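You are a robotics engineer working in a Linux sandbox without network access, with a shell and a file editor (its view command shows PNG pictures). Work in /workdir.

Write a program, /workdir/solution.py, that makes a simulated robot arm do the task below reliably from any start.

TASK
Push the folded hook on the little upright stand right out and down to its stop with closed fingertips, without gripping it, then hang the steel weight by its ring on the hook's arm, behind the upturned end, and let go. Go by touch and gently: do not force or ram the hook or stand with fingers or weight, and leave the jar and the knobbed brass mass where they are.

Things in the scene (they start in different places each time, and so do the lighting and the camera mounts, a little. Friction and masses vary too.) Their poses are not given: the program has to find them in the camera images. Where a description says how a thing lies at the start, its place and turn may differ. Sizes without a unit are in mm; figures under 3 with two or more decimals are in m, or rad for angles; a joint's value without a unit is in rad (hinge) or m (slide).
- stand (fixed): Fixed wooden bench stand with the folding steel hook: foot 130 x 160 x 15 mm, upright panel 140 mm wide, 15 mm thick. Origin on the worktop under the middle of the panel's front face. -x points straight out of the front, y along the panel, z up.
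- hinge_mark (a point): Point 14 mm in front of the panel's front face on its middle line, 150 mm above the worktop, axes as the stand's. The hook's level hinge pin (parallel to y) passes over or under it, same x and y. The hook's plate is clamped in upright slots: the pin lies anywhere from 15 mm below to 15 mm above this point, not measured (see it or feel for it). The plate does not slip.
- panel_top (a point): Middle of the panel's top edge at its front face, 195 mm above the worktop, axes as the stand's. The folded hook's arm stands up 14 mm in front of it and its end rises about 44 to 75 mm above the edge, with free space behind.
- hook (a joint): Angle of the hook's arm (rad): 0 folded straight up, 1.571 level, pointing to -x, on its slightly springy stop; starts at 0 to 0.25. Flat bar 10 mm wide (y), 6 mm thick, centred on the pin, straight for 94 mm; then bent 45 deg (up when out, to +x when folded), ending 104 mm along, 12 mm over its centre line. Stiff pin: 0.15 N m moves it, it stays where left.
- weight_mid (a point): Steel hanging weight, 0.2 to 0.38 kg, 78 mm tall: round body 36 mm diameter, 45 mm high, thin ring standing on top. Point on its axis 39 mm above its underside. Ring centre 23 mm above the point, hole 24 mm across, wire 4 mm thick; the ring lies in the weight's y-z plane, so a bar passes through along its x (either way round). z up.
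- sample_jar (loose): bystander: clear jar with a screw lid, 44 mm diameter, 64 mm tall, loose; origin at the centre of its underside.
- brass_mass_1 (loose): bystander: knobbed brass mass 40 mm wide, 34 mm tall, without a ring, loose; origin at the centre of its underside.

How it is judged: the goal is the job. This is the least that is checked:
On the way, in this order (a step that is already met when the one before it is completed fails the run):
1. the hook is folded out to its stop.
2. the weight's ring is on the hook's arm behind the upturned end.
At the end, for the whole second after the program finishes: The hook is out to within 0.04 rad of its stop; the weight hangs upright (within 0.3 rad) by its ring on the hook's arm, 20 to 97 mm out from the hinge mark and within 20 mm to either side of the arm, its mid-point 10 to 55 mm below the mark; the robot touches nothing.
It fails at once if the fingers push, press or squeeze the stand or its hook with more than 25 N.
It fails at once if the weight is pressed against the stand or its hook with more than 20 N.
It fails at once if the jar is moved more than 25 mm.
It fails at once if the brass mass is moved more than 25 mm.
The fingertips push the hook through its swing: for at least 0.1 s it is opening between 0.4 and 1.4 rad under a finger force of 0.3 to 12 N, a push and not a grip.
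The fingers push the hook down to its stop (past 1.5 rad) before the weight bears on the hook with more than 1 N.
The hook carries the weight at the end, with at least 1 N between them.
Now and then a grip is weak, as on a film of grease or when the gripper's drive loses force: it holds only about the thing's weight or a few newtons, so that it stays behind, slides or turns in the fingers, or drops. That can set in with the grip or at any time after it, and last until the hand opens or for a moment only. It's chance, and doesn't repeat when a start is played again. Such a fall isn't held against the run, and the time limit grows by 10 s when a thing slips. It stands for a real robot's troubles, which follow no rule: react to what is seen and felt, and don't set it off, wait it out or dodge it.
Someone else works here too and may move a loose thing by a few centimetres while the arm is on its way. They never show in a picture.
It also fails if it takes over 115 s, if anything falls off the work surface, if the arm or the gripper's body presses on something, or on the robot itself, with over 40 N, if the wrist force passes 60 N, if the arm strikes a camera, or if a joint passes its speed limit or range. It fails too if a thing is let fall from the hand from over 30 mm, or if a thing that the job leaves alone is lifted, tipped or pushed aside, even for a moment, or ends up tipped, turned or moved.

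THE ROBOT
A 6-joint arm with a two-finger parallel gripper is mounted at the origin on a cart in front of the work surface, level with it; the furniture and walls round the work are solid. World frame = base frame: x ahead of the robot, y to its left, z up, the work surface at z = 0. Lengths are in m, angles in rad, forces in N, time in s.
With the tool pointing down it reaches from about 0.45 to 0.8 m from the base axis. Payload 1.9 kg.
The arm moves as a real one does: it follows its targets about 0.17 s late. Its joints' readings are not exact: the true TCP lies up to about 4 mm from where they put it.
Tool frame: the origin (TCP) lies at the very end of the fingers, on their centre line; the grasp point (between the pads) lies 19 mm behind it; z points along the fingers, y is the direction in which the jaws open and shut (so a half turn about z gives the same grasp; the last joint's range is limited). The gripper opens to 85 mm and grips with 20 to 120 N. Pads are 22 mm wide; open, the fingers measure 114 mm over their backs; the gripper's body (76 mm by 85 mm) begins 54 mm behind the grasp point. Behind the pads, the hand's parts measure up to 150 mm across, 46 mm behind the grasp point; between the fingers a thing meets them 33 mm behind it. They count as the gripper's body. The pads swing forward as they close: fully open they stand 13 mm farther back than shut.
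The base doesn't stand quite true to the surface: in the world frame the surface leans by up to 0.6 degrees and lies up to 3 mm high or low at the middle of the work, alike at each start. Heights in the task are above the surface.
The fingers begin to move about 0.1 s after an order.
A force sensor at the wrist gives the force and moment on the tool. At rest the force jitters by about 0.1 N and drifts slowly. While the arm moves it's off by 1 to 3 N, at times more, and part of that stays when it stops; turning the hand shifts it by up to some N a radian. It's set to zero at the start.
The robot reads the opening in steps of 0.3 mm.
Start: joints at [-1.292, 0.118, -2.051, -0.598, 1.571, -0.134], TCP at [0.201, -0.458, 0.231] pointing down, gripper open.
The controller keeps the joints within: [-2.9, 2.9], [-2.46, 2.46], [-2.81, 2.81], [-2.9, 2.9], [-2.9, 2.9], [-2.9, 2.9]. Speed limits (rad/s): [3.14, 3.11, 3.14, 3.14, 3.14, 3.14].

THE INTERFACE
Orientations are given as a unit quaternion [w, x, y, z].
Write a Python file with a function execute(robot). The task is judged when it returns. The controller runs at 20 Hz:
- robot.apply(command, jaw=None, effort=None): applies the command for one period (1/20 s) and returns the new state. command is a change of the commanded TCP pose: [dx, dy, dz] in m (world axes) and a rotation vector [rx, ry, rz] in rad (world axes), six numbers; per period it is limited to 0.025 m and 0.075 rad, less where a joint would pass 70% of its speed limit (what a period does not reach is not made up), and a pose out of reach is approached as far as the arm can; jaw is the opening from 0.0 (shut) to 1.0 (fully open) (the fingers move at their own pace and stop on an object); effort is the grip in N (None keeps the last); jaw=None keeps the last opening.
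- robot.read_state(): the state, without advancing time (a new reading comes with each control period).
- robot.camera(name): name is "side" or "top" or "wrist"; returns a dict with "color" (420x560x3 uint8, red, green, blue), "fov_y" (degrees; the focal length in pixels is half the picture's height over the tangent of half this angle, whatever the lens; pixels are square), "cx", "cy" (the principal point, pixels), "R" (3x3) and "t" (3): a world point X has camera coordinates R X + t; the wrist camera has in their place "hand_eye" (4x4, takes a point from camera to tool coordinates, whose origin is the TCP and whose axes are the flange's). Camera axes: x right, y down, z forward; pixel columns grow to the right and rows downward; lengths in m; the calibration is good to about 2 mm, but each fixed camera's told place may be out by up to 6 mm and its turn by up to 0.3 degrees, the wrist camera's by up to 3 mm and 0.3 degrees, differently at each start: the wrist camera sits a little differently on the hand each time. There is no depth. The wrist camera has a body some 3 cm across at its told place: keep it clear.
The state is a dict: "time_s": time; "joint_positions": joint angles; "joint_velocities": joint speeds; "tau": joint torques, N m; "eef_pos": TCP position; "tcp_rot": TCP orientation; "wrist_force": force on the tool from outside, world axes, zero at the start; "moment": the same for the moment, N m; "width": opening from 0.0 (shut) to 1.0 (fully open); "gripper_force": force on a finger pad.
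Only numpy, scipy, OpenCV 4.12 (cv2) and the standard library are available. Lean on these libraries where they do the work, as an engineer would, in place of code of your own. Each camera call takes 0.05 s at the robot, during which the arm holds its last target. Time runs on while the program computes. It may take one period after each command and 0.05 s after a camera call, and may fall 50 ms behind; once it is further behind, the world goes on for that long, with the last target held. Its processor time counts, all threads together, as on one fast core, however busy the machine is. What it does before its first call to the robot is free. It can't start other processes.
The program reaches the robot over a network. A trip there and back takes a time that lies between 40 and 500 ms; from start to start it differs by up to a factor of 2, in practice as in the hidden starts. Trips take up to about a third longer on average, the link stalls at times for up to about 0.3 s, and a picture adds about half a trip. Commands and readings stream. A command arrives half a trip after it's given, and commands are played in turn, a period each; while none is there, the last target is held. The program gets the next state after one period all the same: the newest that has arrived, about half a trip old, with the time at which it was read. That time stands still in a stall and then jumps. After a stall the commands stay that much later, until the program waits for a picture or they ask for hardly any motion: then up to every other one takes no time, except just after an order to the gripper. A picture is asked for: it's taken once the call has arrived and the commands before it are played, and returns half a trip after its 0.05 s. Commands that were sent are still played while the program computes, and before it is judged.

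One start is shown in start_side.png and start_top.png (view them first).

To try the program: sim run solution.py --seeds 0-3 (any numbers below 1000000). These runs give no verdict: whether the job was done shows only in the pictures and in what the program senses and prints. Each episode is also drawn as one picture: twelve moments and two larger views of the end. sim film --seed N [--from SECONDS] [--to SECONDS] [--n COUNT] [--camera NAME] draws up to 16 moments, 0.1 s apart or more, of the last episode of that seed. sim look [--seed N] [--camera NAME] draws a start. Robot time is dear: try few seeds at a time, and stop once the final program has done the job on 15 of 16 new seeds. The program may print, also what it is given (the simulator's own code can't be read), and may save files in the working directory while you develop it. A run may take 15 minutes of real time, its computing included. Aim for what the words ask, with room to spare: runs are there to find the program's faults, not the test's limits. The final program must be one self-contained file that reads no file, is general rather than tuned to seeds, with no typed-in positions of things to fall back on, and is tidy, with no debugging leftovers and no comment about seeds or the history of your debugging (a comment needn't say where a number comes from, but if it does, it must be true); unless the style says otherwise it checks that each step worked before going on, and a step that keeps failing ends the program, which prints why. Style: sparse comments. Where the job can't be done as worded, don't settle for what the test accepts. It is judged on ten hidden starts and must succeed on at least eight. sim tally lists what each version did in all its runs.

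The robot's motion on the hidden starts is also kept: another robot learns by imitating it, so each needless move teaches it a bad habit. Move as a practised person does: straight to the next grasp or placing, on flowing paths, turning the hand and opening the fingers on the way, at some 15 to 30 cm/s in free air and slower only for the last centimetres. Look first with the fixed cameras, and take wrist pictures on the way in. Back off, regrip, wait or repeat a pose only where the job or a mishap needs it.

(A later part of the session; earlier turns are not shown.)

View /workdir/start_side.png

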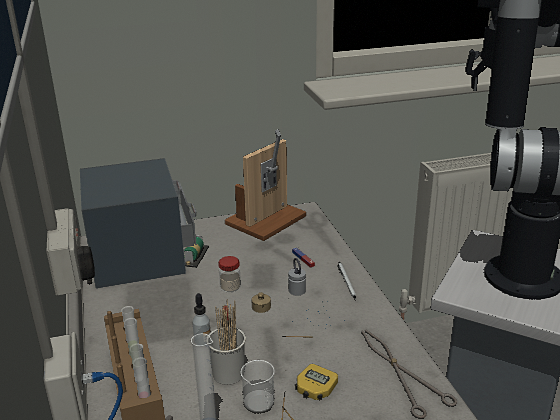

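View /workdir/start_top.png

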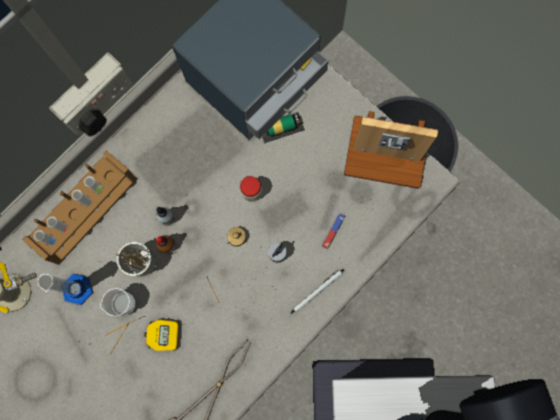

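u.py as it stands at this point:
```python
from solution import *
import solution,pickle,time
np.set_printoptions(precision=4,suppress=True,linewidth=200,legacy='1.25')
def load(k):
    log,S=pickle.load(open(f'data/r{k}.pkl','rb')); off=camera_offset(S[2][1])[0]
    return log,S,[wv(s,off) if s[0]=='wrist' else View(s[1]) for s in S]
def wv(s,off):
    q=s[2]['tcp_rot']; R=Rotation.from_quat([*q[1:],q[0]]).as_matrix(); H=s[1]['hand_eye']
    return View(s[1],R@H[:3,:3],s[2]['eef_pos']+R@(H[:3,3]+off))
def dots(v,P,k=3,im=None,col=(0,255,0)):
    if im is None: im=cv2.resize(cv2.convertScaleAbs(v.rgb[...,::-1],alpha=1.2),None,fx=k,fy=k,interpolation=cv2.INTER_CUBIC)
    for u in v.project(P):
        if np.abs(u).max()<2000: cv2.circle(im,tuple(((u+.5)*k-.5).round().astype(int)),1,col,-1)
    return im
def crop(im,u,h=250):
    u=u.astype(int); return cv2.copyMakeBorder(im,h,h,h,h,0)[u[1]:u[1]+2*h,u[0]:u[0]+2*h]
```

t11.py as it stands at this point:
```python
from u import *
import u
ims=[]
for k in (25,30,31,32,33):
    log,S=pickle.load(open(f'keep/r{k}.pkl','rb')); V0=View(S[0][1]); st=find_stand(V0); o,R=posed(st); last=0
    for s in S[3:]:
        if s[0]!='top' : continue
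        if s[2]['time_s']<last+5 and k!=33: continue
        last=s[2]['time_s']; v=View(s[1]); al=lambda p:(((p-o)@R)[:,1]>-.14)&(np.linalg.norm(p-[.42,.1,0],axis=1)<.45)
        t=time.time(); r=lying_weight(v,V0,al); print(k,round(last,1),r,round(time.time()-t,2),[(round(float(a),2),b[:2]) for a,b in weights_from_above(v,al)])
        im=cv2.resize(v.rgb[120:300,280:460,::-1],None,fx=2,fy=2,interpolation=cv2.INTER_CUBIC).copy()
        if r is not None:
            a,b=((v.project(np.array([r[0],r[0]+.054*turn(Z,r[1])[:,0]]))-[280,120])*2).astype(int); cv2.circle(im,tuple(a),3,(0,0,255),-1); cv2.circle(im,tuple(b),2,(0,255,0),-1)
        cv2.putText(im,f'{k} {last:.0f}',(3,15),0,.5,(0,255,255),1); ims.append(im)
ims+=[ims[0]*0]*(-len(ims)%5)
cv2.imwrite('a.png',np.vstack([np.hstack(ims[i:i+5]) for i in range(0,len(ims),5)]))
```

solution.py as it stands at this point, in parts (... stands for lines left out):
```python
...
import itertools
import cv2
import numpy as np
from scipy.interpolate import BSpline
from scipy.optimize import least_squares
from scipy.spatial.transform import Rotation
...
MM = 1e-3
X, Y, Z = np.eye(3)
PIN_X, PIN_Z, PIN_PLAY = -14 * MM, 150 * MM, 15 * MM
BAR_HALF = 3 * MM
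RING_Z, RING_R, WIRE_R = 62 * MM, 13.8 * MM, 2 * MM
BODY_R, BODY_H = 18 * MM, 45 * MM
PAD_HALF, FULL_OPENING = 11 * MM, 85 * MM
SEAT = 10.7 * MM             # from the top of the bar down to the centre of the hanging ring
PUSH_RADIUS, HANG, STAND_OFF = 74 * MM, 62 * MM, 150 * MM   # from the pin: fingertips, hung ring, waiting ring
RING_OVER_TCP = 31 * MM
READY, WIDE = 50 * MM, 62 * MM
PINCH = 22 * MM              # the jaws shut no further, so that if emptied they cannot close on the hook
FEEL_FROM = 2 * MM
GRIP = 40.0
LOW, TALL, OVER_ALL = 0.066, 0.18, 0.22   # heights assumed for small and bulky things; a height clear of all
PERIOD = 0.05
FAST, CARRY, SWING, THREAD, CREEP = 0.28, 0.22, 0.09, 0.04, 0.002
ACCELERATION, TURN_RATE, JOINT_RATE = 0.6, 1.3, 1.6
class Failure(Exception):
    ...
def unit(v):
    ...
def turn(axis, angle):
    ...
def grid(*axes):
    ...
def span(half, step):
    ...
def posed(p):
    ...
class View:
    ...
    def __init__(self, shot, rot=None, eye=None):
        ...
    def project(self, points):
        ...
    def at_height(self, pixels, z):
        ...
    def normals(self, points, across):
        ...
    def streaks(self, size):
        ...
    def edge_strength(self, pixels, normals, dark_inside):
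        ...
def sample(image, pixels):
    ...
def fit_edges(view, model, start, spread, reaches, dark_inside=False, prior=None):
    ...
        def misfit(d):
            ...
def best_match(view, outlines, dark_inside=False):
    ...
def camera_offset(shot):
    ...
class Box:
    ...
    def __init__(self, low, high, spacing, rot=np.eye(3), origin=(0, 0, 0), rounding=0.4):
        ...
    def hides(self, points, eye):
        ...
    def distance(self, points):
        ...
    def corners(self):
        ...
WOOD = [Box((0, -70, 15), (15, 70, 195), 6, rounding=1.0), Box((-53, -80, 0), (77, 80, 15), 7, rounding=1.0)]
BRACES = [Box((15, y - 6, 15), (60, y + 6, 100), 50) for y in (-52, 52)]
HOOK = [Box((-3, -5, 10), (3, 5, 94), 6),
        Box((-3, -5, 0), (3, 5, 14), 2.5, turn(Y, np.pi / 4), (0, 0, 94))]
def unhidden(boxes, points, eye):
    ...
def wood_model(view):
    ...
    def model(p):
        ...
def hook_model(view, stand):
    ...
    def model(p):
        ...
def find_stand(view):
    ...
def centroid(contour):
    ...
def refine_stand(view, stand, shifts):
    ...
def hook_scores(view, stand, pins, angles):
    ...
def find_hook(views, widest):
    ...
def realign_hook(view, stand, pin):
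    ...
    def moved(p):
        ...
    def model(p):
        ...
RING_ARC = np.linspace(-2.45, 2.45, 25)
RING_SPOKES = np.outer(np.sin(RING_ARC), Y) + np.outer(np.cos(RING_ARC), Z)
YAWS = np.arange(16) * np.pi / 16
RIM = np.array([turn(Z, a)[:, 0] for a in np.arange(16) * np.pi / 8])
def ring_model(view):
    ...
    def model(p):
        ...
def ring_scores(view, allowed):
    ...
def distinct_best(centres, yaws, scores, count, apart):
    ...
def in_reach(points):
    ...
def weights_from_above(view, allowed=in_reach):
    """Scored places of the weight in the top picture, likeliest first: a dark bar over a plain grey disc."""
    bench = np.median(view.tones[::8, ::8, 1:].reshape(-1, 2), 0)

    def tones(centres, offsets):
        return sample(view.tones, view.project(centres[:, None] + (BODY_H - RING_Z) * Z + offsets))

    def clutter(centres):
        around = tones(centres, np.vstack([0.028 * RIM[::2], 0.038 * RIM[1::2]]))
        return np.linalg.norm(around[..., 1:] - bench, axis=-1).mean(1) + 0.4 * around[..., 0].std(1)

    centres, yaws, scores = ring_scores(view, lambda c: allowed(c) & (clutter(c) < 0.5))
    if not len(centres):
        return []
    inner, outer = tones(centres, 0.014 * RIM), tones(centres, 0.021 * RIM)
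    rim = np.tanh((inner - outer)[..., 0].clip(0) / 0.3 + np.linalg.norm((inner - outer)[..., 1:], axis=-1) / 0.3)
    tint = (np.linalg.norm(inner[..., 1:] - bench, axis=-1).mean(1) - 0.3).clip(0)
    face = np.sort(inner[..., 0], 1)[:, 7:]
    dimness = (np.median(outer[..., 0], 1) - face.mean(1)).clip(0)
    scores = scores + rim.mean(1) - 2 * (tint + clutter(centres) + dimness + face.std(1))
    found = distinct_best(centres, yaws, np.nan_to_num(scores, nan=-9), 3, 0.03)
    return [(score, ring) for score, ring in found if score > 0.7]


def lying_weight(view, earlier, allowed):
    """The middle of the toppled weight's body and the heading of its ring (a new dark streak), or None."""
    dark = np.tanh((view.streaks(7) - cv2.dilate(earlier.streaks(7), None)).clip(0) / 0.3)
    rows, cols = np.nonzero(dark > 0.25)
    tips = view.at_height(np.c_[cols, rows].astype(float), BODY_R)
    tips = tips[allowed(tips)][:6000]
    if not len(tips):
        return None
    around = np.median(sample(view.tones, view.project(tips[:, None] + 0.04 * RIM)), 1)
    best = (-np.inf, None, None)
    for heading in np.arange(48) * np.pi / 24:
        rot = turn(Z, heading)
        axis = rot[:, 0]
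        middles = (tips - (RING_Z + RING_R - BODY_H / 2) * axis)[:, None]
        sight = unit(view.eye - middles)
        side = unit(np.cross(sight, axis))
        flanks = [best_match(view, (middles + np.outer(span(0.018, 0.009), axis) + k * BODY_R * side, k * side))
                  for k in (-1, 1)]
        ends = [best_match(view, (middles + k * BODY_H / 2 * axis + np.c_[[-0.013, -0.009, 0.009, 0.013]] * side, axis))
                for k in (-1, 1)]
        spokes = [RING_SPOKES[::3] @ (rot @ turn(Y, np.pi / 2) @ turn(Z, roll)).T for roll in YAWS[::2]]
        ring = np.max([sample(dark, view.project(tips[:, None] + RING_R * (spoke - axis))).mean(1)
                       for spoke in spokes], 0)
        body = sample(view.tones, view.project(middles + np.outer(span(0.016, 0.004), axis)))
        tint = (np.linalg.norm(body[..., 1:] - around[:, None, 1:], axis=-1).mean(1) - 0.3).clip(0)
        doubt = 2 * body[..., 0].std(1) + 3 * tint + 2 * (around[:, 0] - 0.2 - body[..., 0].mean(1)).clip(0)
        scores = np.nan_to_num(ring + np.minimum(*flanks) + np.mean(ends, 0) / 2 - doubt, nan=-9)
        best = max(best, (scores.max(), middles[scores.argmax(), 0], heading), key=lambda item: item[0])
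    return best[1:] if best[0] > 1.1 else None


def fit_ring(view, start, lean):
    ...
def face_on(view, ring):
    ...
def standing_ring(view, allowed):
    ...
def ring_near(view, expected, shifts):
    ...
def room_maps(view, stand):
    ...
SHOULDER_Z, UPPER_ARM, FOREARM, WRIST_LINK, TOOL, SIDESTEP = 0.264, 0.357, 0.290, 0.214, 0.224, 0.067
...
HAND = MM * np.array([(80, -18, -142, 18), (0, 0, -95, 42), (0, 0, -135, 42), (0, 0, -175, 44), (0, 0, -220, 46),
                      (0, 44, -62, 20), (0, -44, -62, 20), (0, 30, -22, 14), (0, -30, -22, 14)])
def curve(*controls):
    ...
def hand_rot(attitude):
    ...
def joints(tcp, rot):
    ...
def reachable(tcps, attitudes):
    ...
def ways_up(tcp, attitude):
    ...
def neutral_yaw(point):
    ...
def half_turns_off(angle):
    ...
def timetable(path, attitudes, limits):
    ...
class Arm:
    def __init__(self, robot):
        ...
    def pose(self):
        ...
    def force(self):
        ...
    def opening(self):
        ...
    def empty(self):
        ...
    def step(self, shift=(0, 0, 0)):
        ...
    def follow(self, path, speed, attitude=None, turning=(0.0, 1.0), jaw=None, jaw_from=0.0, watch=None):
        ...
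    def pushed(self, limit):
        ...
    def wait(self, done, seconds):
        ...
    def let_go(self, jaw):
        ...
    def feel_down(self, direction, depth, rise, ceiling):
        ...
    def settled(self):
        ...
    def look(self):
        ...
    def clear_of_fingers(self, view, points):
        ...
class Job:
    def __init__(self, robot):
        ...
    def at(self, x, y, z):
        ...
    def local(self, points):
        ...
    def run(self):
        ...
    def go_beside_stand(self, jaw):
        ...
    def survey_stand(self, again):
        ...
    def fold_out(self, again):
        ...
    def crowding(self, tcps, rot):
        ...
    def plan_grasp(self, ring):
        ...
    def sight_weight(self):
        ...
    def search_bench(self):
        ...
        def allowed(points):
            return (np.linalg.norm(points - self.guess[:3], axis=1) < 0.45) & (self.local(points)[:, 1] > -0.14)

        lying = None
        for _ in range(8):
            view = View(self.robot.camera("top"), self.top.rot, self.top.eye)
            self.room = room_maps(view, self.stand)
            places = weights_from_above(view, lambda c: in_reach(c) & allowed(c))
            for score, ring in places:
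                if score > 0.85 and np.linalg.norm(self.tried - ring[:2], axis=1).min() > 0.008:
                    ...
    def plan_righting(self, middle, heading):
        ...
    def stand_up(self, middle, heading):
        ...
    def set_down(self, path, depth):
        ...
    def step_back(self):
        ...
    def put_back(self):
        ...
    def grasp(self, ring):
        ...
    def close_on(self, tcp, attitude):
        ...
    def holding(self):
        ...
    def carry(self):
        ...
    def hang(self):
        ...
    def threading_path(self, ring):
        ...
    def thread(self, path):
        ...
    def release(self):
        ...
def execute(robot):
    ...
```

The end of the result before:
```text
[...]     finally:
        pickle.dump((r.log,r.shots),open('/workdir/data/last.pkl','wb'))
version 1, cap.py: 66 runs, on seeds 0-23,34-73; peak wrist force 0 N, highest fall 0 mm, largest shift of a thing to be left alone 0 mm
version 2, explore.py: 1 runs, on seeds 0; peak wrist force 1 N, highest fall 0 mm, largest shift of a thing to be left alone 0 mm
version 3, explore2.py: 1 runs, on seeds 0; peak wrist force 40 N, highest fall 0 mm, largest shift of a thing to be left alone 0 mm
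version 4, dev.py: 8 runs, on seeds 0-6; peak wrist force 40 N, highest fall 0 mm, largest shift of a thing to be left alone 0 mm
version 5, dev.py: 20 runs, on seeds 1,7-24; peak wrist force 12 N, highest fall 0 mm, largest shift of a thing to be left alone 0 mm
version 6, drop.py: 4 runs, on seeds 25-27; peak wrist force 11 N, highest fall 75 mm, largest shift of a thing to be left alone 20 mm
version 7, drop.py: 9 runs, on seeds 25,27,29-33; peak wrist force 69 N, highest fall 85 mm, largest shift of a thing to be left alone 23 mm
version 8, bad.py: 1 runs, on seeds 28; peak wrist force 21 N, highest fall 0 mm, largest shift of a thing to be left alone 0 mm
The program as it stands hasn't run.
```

```bash
cd /workdir && cat -n solution.py | sed -n 898,1100p; wc -l solution.py; cat drop.py; ls keep; cat show.py
```

```text
   898	
   899	    def close_on(self, tcp, attitude):
   900	        arm, back = self.arm, -hand_rot(attitude)[:, 2]
   901	        path = curve(arm.target, tcp + max(0.06, (arm.target - tcp) @ back - 0.012) * back, tcp + 0.045 * back, tcp)
   902	        speed = np.minimum(0.15, 0.03 + 2.5 * (path[:, 2] - tcp[2]))
   903	        bumped = arm.pushed(8)
   904	        if arm.follow(path, speed, attitude, (0, 0.4), watch=bumped):
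   905	            arm.wait(lambda: arm.state["eef_pos"][2] < tcp[2] + 0.008 or bumped(), 1.0)
   906	        if bumped():
   907	            return False
   908	        arm.jaw = PINCH
   909	        arm.wait(lambda: arm.state["gripper_force"] > GRIP / 3 or arm.empty(), 1.5)
   910	        return not arm.empty()
   911	
   912	    def holding(self):
   913	        """Whether the weight is still in the hand; notes where it would land."""
   914	        if self.arm.opening > 2 * RING_R + 3 * MM:
   915	            position, rot = self.arm.pose()
   916	            self.guess = np.r_[position[:2], RING_Z, np.arctan2(rot[1, 0], rot[0, 0]) - self.skew, 0, 0]
   917	        return not self.arm.empty()
   918	
   919	    def carry(self):
   920	        """Bring the weight to the front of the hook, a little to the side that it comes from."""
   921	        arm = self.arm
   922	        x, y, _ = self.local(arm.target)
   923	        goal = self.at(PIN_X - STAND_OFF, np.clip(y, -0.028, 0.028), self.pin + 0.009 - RING_OVER_TCP)
   924	        if abs(y) > 0.1:
   925	            via = [np.r_[arm.target[:2], 0.145], self.at(min(x, -0.175), np.sign(y) * max(0.4 * abs(y), 0.09), 0.145)]
   926	        else:
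   927	            via = [arm.target + 0.03 * Z, self.at(min(x, -0.17), y, 0.1)]
   928	        return arm.follow(curve(arm.target, *via, goal), CARRY, [self.stand[3] + self.skew, arm.attitude[1]],
   929	                          (0.15, 1), watch=lambda: not self.holding())
   930	
   931	    def hang(self):
   932	        arm = self.arm
   933	        for _ in range(2):
   934	            view = arm.look()
   935	            if not self.holding():
   936	                return False
   937	            self.stand = realign_hook(view, self.stand, self.pin)
   938	            expected = np.r_[arm.pose()[0] + RING_OVER_TCP * Z, self.stand[3], 0, 0]
   939	            ring = ring_near(view, expected, grid(span(0.016, 0.001), [0], np.arange(-0.04, 0.007, 0.002)))
   940	            if ring is None or max(abs(half_turns_off(ring[3] - self.stand[3])), *np.abs(ring[4:])) > 0.45:
   941	                break
   942	            path = self.threading_path(ring)
   943	            if self.thread(path) or not self.holding():
   944	                return self.release()
   945	            print("The ring did not go on; backing off.")
   946	            reached = np.linalg.norm(path - arm.target, axis=1).argmin()
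   947	            arm.follow(np.vstack([arm.target, path[max(reached - 1, 1)::-1]]), THREAD)
   948	        self.put_back()
   949	        return False
   950	
   951	    def threading_path(self, ring):
   952	        """The TCP's way that takes the ring over the upturned end to just above its seat."""
   953	        arm = self.arm
   954	        position = arm.pose()[0]
   955	        offset = ring[:3] - np.r_[arm.target[:2], position[2]]
   956	        way = [(0.132, 0.0095), (0.118, 0.0095), (0.104, 0.008), (0.092, 0.0), (0.076, -0.002),
   957	               (HANG, BAR_HALF - SEAT + FEEL_FROM)]
   958	        return curve(arm.target, *[self.at(PIN_X - along, 0, self.pin + over) - offset for along, over in way])
   959	
   960	    def thread(self, path):
   961	        arm = self.arm
   962	        speed = THREAD + 3 * (PIN_X - 0.115 - self.local(path)[:, 0]).clip(0)
   963	        speed = np.minimum(speed, 0.01 + 5 * np.linalg.norm(path - path[-1], axis=1))
   964	        rest, blocked = arm.force, arm.pushed(5)
   965	        if not arm.follow(path, speed, watch=lambda: blocked() or not self.holding()):
   966	            return False
   967	        touch = arm.feel_down(-Z, 0.01, 1.0, rest[2] + 3.5)
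   968	        return touch is not None and self.holding()
   969	
   970	    def release(self):
   971	        """Open the hand, lift it off the hook and see whether the weight hangs there."""
   972	        arm = self.arm
   973	        arm.let_go(READY)
   974	        x, y, _ = self.local(arm.target)
   975	        arm.follow(curve(arm.target, self.at(x, y, self.pin + 0.03)), 0.15)
   976	        if x < PIN_X - 0.11:
   977	            return False
   978	        seat = np.r_[self.at(PIN_X - HANG, 0, self.pin + BAR_HALF - SEAT), self.stand[3], 0, 0]
   979	        return ring_near(arm.look(), seat, grid(span(0.033, 0.001), span(0.003, 0.001), [0])) is not None
   980	
   981	
   982	def execute(robot):
   983	    try:
   984	        Job(robot).run()
   985	        print("The weight hangs on the hook.")
   986	    except Failure as why:
   987	        print("Stopped:", why)
987 solution.py
# development only: loosens the jaws for a moment some time after the grip, to see how the program copes
import sys; sys.path.insert(0,'/workdir'); sys.dont_write_bytecode=True
import dev
DELAY=float(open('/workdir/delay').read())
class Rec(dev.Rec):
    t0=None; n=0
    def apply(s,c,jaw=None,effort=None):
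        st=s.r.read_state()
        if s.t0 is None and st['gripper_force']>20 and st['width']>.3: s.t0=st['time_s']
        if s.t0 is not None and st['time_s']>s.t0+DELAY and s.n<(12 if DELAY<.1 else 4): s.n+=1; jaw=.45
        return super().apply(c,jaw,effort)
dev.Rec=Rec
execute=dev.execute
r25.pkl
r27.pkl
r30.pkl
r31.pkl
r32.pkl
r33.pkl
import pickle,sys,cv2,numpy as np
np.set_printoptions(precision=4,suppress=True,linewidth=200)
ims=[]
for k in sys.argv[1:]:
    log,shots=pickle.load(open(f'data/r{k}.pkl','rb'))
    for s in shots[3:]:
        im=cv2.convertScaleAbs(s[1]['color'][...,::-1],alpha=1.3).copy(); cv2.putText(im,f"{k} t={s[2]['time_s']:.1f}",(5,18),0,.6,(0,255,255),2); ims.append(im)
ims+=[ims[0]*0]*(-len(ims)%4)
im=np.vstack([np.hstack(ims[i:i+4]) for i in range(0,len(ims),4)])
cv2.imwrite('b.png',cv2.resize(im,None,fx=.85,fy=.85,interpolation=cv2.INTER_AREA))
```

```bash
cd /workdir && cp solution.py v_b.py && python3 t13.py; python3 t11.py
```

View /workdir/a.png

```text
[[56.      0.5957  0.0259  0.1429]
 [72.      0.6047  0.0302 -0.1886]
 [ 1.      0.578   0.1385  0.2721]
 [37.      0.5695  0.1605  0.1341]
 [50.      0.5521  0.1975  0.2793]]
[1, 1, 0, -2, -2, -2, -2, 0, 0] min true 0.78 max false 0.77 [0.17 0.18 0.19 0.23] [[0.09, 0.61], [0.22, 0.56]]
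[1, 1, 0, -4, -2, -2, 0, -2, 0] min true 0.81 max false 0.81 [0.17 0.19 0.2  0.22] [[0.1, 0.51], [0.22, 0.65]]
[1, 1, 0.5, -4, -2, -2, 0, -2, 0] min true 0.96 max false 0.96 [0.31 0.31 0.35 0.38] [[0.11, 0.79], [0.35, 0.83]]
[1, 1, 1, -4, -2, -2, 0, -1, 0] min true 1.14 max false 1.33 [0.14 0.25 0.28 0.29] [[0.14, 1.23], [0.67, 1.06]]
[1, 1, 1, -6, -2, -2, 0, -2, 0] min true 1.11 max false 1.22 [0.33 0.34 0.41 0.41] [[0.12, 0.97], [0.49, 1.01]]
[1, 1, 1, -6, -1, -2, 0, -2, 0] min true 1.25 max false 1.43 [0.27 0.27 0.32 0.36] [[0.23, 1.02], [0.67, 1.2]]
[1, 1, 1, -6, -3, -2, 0, -2, 0] min true 0.98 max false 1.12 [0.35 0.39 0.4  0.41] [[0.0, 0.92], [0.31, 0.81]]
[1, 2, 0, -6, -2, -2, 0, -2, 0] min true 1.40 max false 1.43 [0.31 0.36 0.36 0.38] [[0.23, 1.08], [0.74, 1.31]]
[0.5, 1, 1, -6, -2, -2, 0, -2, 0] min true 0.85 max false 1.10 [0.12 0.17 0.17 0.2 ] [[-0.01, 0.87], [0.29, 0.78]]
[1, 1, 1, -6, -2, -1, 0, -4, 0] min true 1.07 max false 1.11 [0.36 0.41 0.44 0.45] [[0.07, 0.97], [0.33, 0.9]]
25 23.2 (array([0.3523, 0.2178, 0.018 ]), 1.9634954084936205) 0.22 []
30 24.9 (array([0.357 , 0.1091, 0.018 ]), 3.5342917352885173) 0.27 []
30 46.0 (array([0.5529, 0.1676, 0.018 ]), 3.272492347489368) 0.24 []
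31 24.2 (array([ 0.474 , -0.0358,  0.018 ]), 4.71238898038469) 0.4 []
31 46.9 (array([0.5292, 0.0817, 0.018 ]), 3.4033920413889427) 0.39 []
32 23.8 (array([0.3784, 0.1219, 0.018 ]), 3.796091123087667) 0.31 []
33 24.3 (array([ 0.6225, -0.0111,  0.018 ]), 3.5342917352885173) 0.3 []
33 25.2 (array([0.4187, 0.0622, 0.018 ]), 4.843288674284264) 0.3 []
33 26.1 (array([ 0.6193, -0.0151,  0.018 ]), 3.665191429188092) 0.32 []
33 27.0 (array([0.4187, 0.0622, 0.018 ]), 4.843288674284264) 0.33 []
33 27.9 (array([ 0.6193, -0.0151,  0.018 ]), 3.665191429188092) 0.33 []
33 28.9 (array([ 0.6193, -0.0151,  0.018 ]), 3.665191429188092) 0.34 []
33 39.7 (array([ 0.6215, -0.0091,  0.018 ]), 3.665191429188092) 0.34 []
33 40.5 (array([ 0.6193, -0.0151,  0.018 ]), 3.665191429188092) 0.34 []
33 41.4 (array([0.4187, 0.0622, 0.018 ]), 4.843288674284264) 0.33 []
33 42.2 (array([0.4187, 0.0622, 0.018 ]), 4.843288674284264) 0.33 []
```

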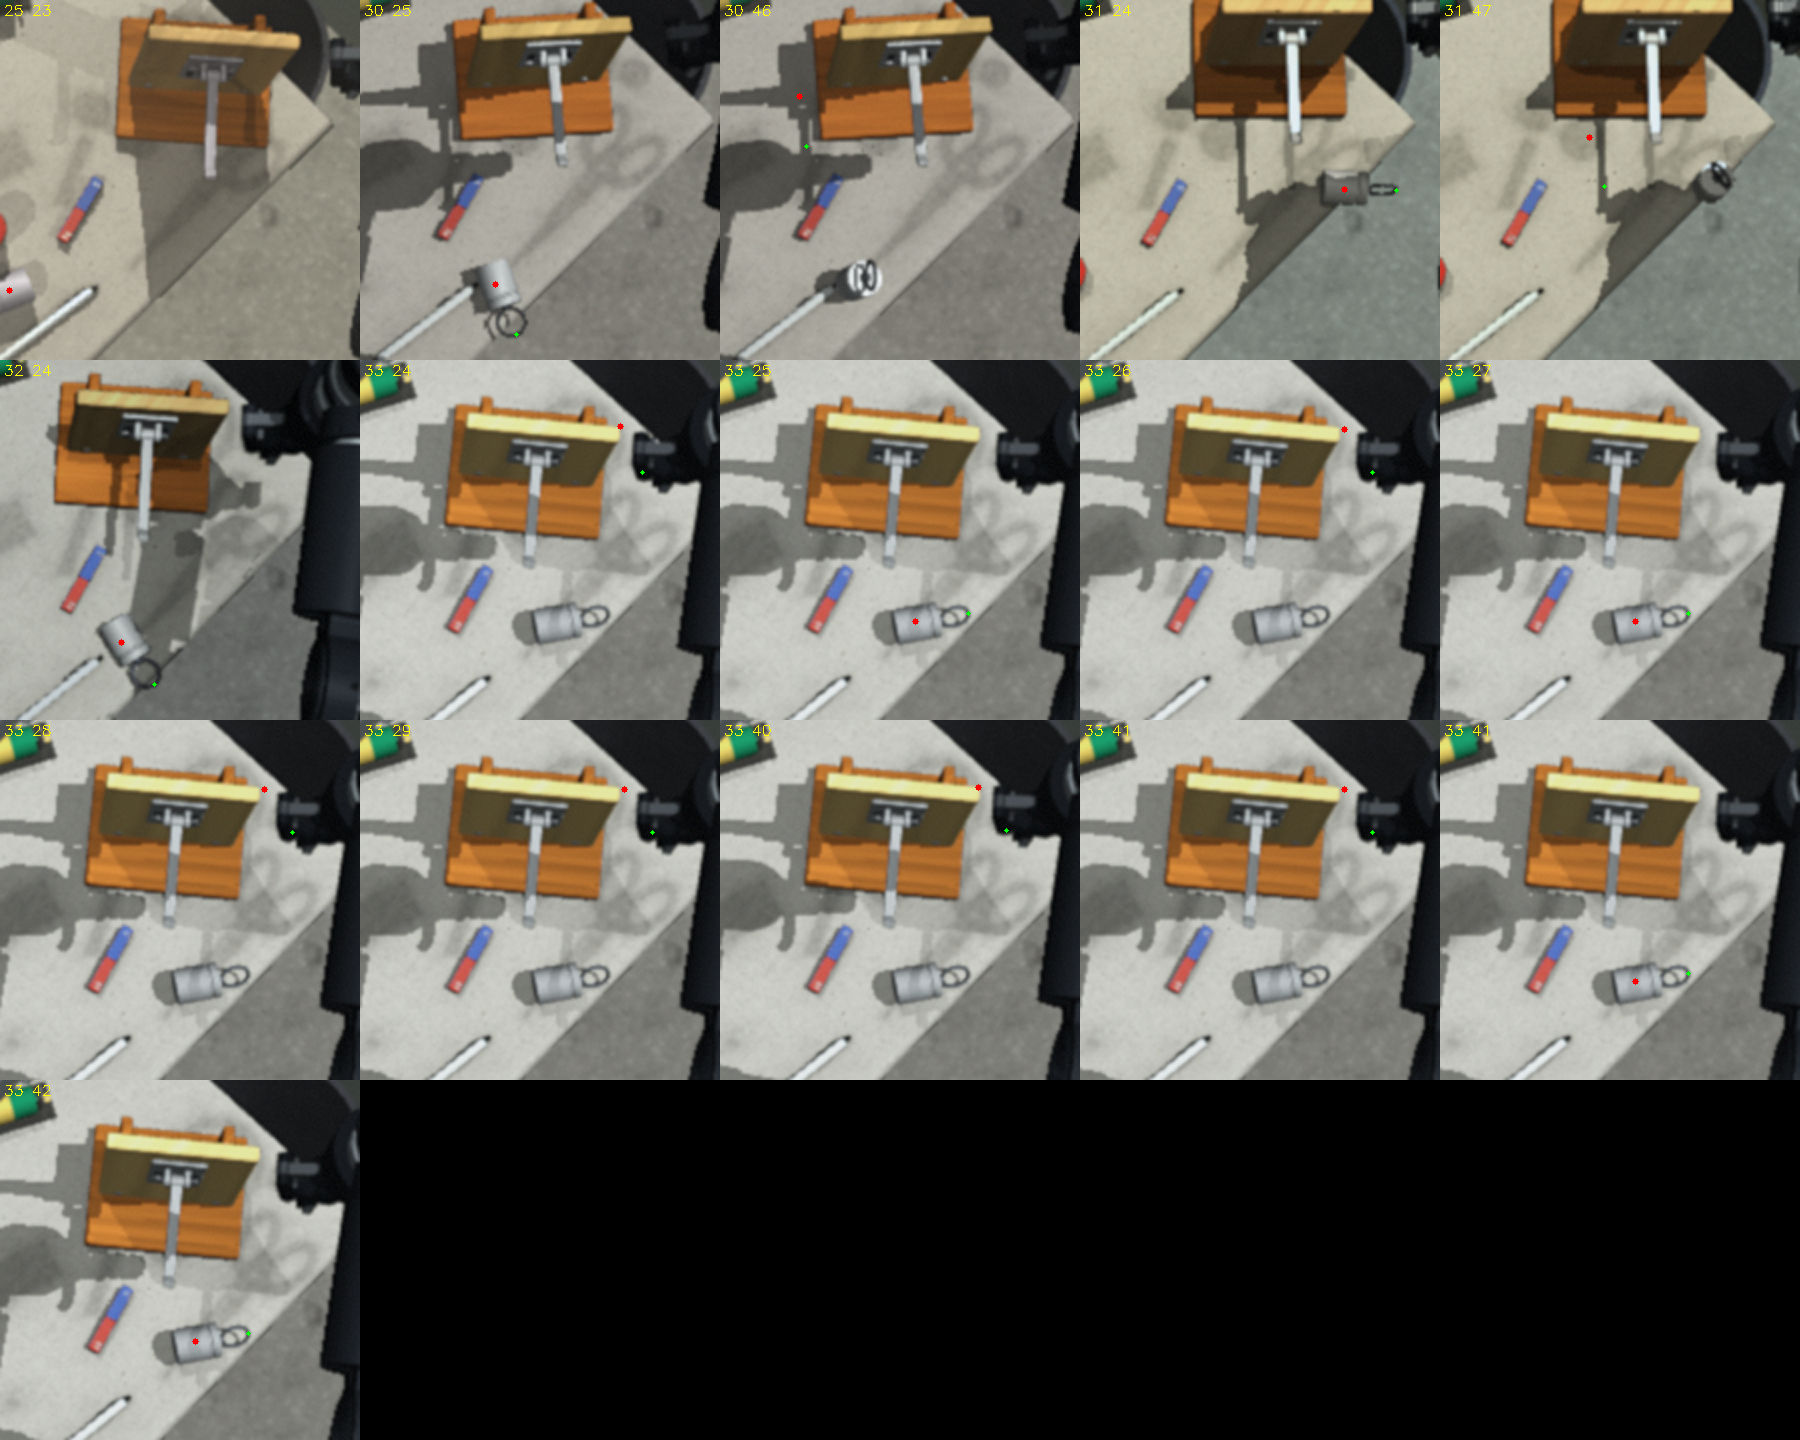

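```bash
cd /workdir && python3 - <<'E'
s=open('solution.py').read()
def rep(a,b):
    global s
    assert s.count(a)==1,a
    s=s.replace(a,b)
rep("""    face = np.sort(inner[..., 0], 1)[:, 7:]
    dimness = (np.median(outer[..., 0], 1) - face.mean(1)).clip(0)
    scores = scores + rim.mean(1) - 2 * (tint + clutter(centres) + dimness + face.std(1))
    found = distinct_best(centres, yaws, np.nan_to_num(scores, nan=-9), 3, 0.03)
    return [(score, ring) for score, ring in found if score > 0.7]
""","""    face = np.sort(inner[..., 0], 1)
    dimness = (np.median(outer[..., 0], 1) - face[:, 7:].mean(1)).clip(0)
    doubt = 6 * tint + 2 * clutter(centres) + dimness + 4 * face[:, 10:].std(1)
    scores = scores + rim.mean(1) + np.sort(rim, 1)[:, :8].mean(1) - doubt
    found = distinct_best(centres, yaws, np.nan_to_num(scores, nan=-9), 3, 0.03)
    return [(score, ring) for score, ring in found if score > 0.7]
""")
rep("""        flanks = [best_match(view, (middles + np.outer(span(0.018, 0.009), axis) + k * BODY_R * side, k * side))
                  for k in (-1, 1)]
""","""        lines = [(middles + np.outer(span(0.018, 0.009), axis) + k * BODY_R * side, k * side) for k in (-1, 1)]
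        flanks = [best_match(view, line) - 0.6 * best_match(earlier, line) for line in lines]
""")
rep("""        scores = np.nan_to_num(ring + np.minimum(*flanks) + np.mean(ends, 0) / 2 - doubt, nan=-9)
        best = max(best, (scores.max(), middles[scores.argmax(), 0], heading), key=lambda item: item[0])
    return best[1:] if best[0] > 1.1 else None""","""        scores = np.nan_to_num(ring + np.minimum(*flanks) + np.mean(ends, 0) / 2 - doubt, nan=-9)
        scores[~allowed(middles[:, 0])] = -9
        best = max(best, (scores.max(), middles[scores.argmax(), 0], heading), key=lambda item: item[0])
    return best[1:] if best[0] > 1.0 else None""")
rep("""            return (np.linalg.norm(points - self.guess[:3], axis=1) < 0.45) & (self.local(points)[:, 1] > -0.14)
""","""            x, y, _ = self.local(points).T
            under_arm = (y < -0.14) | ((y < 0.08) & (x > -0.05))
            return (np.linalg.norm(points - self.guess[:3], axis=1) < 0.45) & ~under_arm
""")
rep("score > 0.85 and","score > 1.1 and")
open('solution.py','w').write(s)
t=open('t11.py').read()
t=t.replace("al=lambda p:(((p-o)@R)[:,1]>-.14)&","al=lambda p:(((p-o)@R)[:,1]>-.14)&~((((p-o)@R)[:,1]<.08)&(((p-o)@R)[:,0]>-.05))&")
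t=t.replace("import u\n","import u\nexec(open('solution.py').read().replace('return best[1:] if best[0] > 1.0 else None','print(round(best[0],2),end=\" \"); return best[1:] if best[0] > 1.0 else None'))\n").replace("(25,30,31,32,33)","(25,27,30,31,32,33)")
open('t11.py','w').write(t)
E
python3 t11.py
```

```text
1.19 25 23.2 (array([0.3523, 0.2178, 0.018 ]), 1.9634954084936205) 0.25 []
1.25 30 24.9 (array([0.357 , 0.1091, 0.018 ]), 3.5342917352885173) 0.33 [(0.97, array([0.5339, 0.3114])), (0.8, array([0.3869, 0.5424]))]
1.21 30 46.0 (array([0.4705, 0.158 , 0.018 ]), 0.1308996938995747) 0.3 [(0.97, array([0.5339, 0.3114])), (0.82, array([0.3869, 0.5424])), (0.8, array([0.3611, 0.1041]))]
1.18 31 24.2 (array([0.5292, 0.0817, 0.018 ]), 3.4033920413889427) 0.48 [(0.73, array([0.3833, 0.5437]))]
1.18 31 46.9 (array([0.5292, 0.0817, 0.018 ]), 3.4033920413889427) 0.48 [(0.72, array([0.3833, 0.5437]))]
1.71 32 23.8 (array([0.3784, 0.1219, 0.018 ]), 3.796091123087667) 0.29 [(0.86, array([0.3919, 0.5426])), (0.8, array([0.4606, 0.429 ]))]
1.46 33 24.3 (array([0.4167, 0.0643, 0.018 ]), 4.843288674284264) 0.27 [(0.8, array([0.3901, 0.5438]))]
1.46 33 25.2 (array([0.4167, 0.0643, 0.018 ]), 4.843288674284264) 0.28 [(0.81, array([0.3901, 0.5438]))]
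1.46 33 26.1 (array([0.4167, 0.0643, 0.018 ]), 4.843288674284264) 0.29 [(0.82, array([0.3901, 0.5438]))]
1.46 33 27.0 (array([0.4187, 0.0622, 0.018 ]), 4.843288674284264) 0.3 [(0.81, array([0.3901, 0.5438]))]
1.46 33 27.9 (array([0.4167, 0.0643, 0.018 ]), 4.843288674284264) 0.28 [(0.8, array([0.3901, 0.5438]))]
1.46 33 28.9 (array([0.4167, 0.0643, 0.018 ]), 4.843288674284264) 0.29 [(0.81, array([0.3901, 0.5438]))]
1.46 33 39.7 (array([0.4167, 0.0643, 0.018 ]), 4.843288674284264) 0.29 [(0.81, array([0.3901, 0.5438]))]
1.46 33 40.5 (array([0.4167, 0.0643, 0.018 ]), 4.843288674284264) 0.29 [(0.83, array([0.3901, 0.5438]))]
1.46 33 41.4 (array([0.4187, 0.0622, 0.018 ]), 4.843288674284264) 0.27 [(0.83, array([0.3901, 0.5438]))]
1.46 33 42.2 (array([0.4167, 0.0643, 0.018 ]), 4.843288674284264) 0.28 [(0.8, array([0.3901, 0.5438]))]
```

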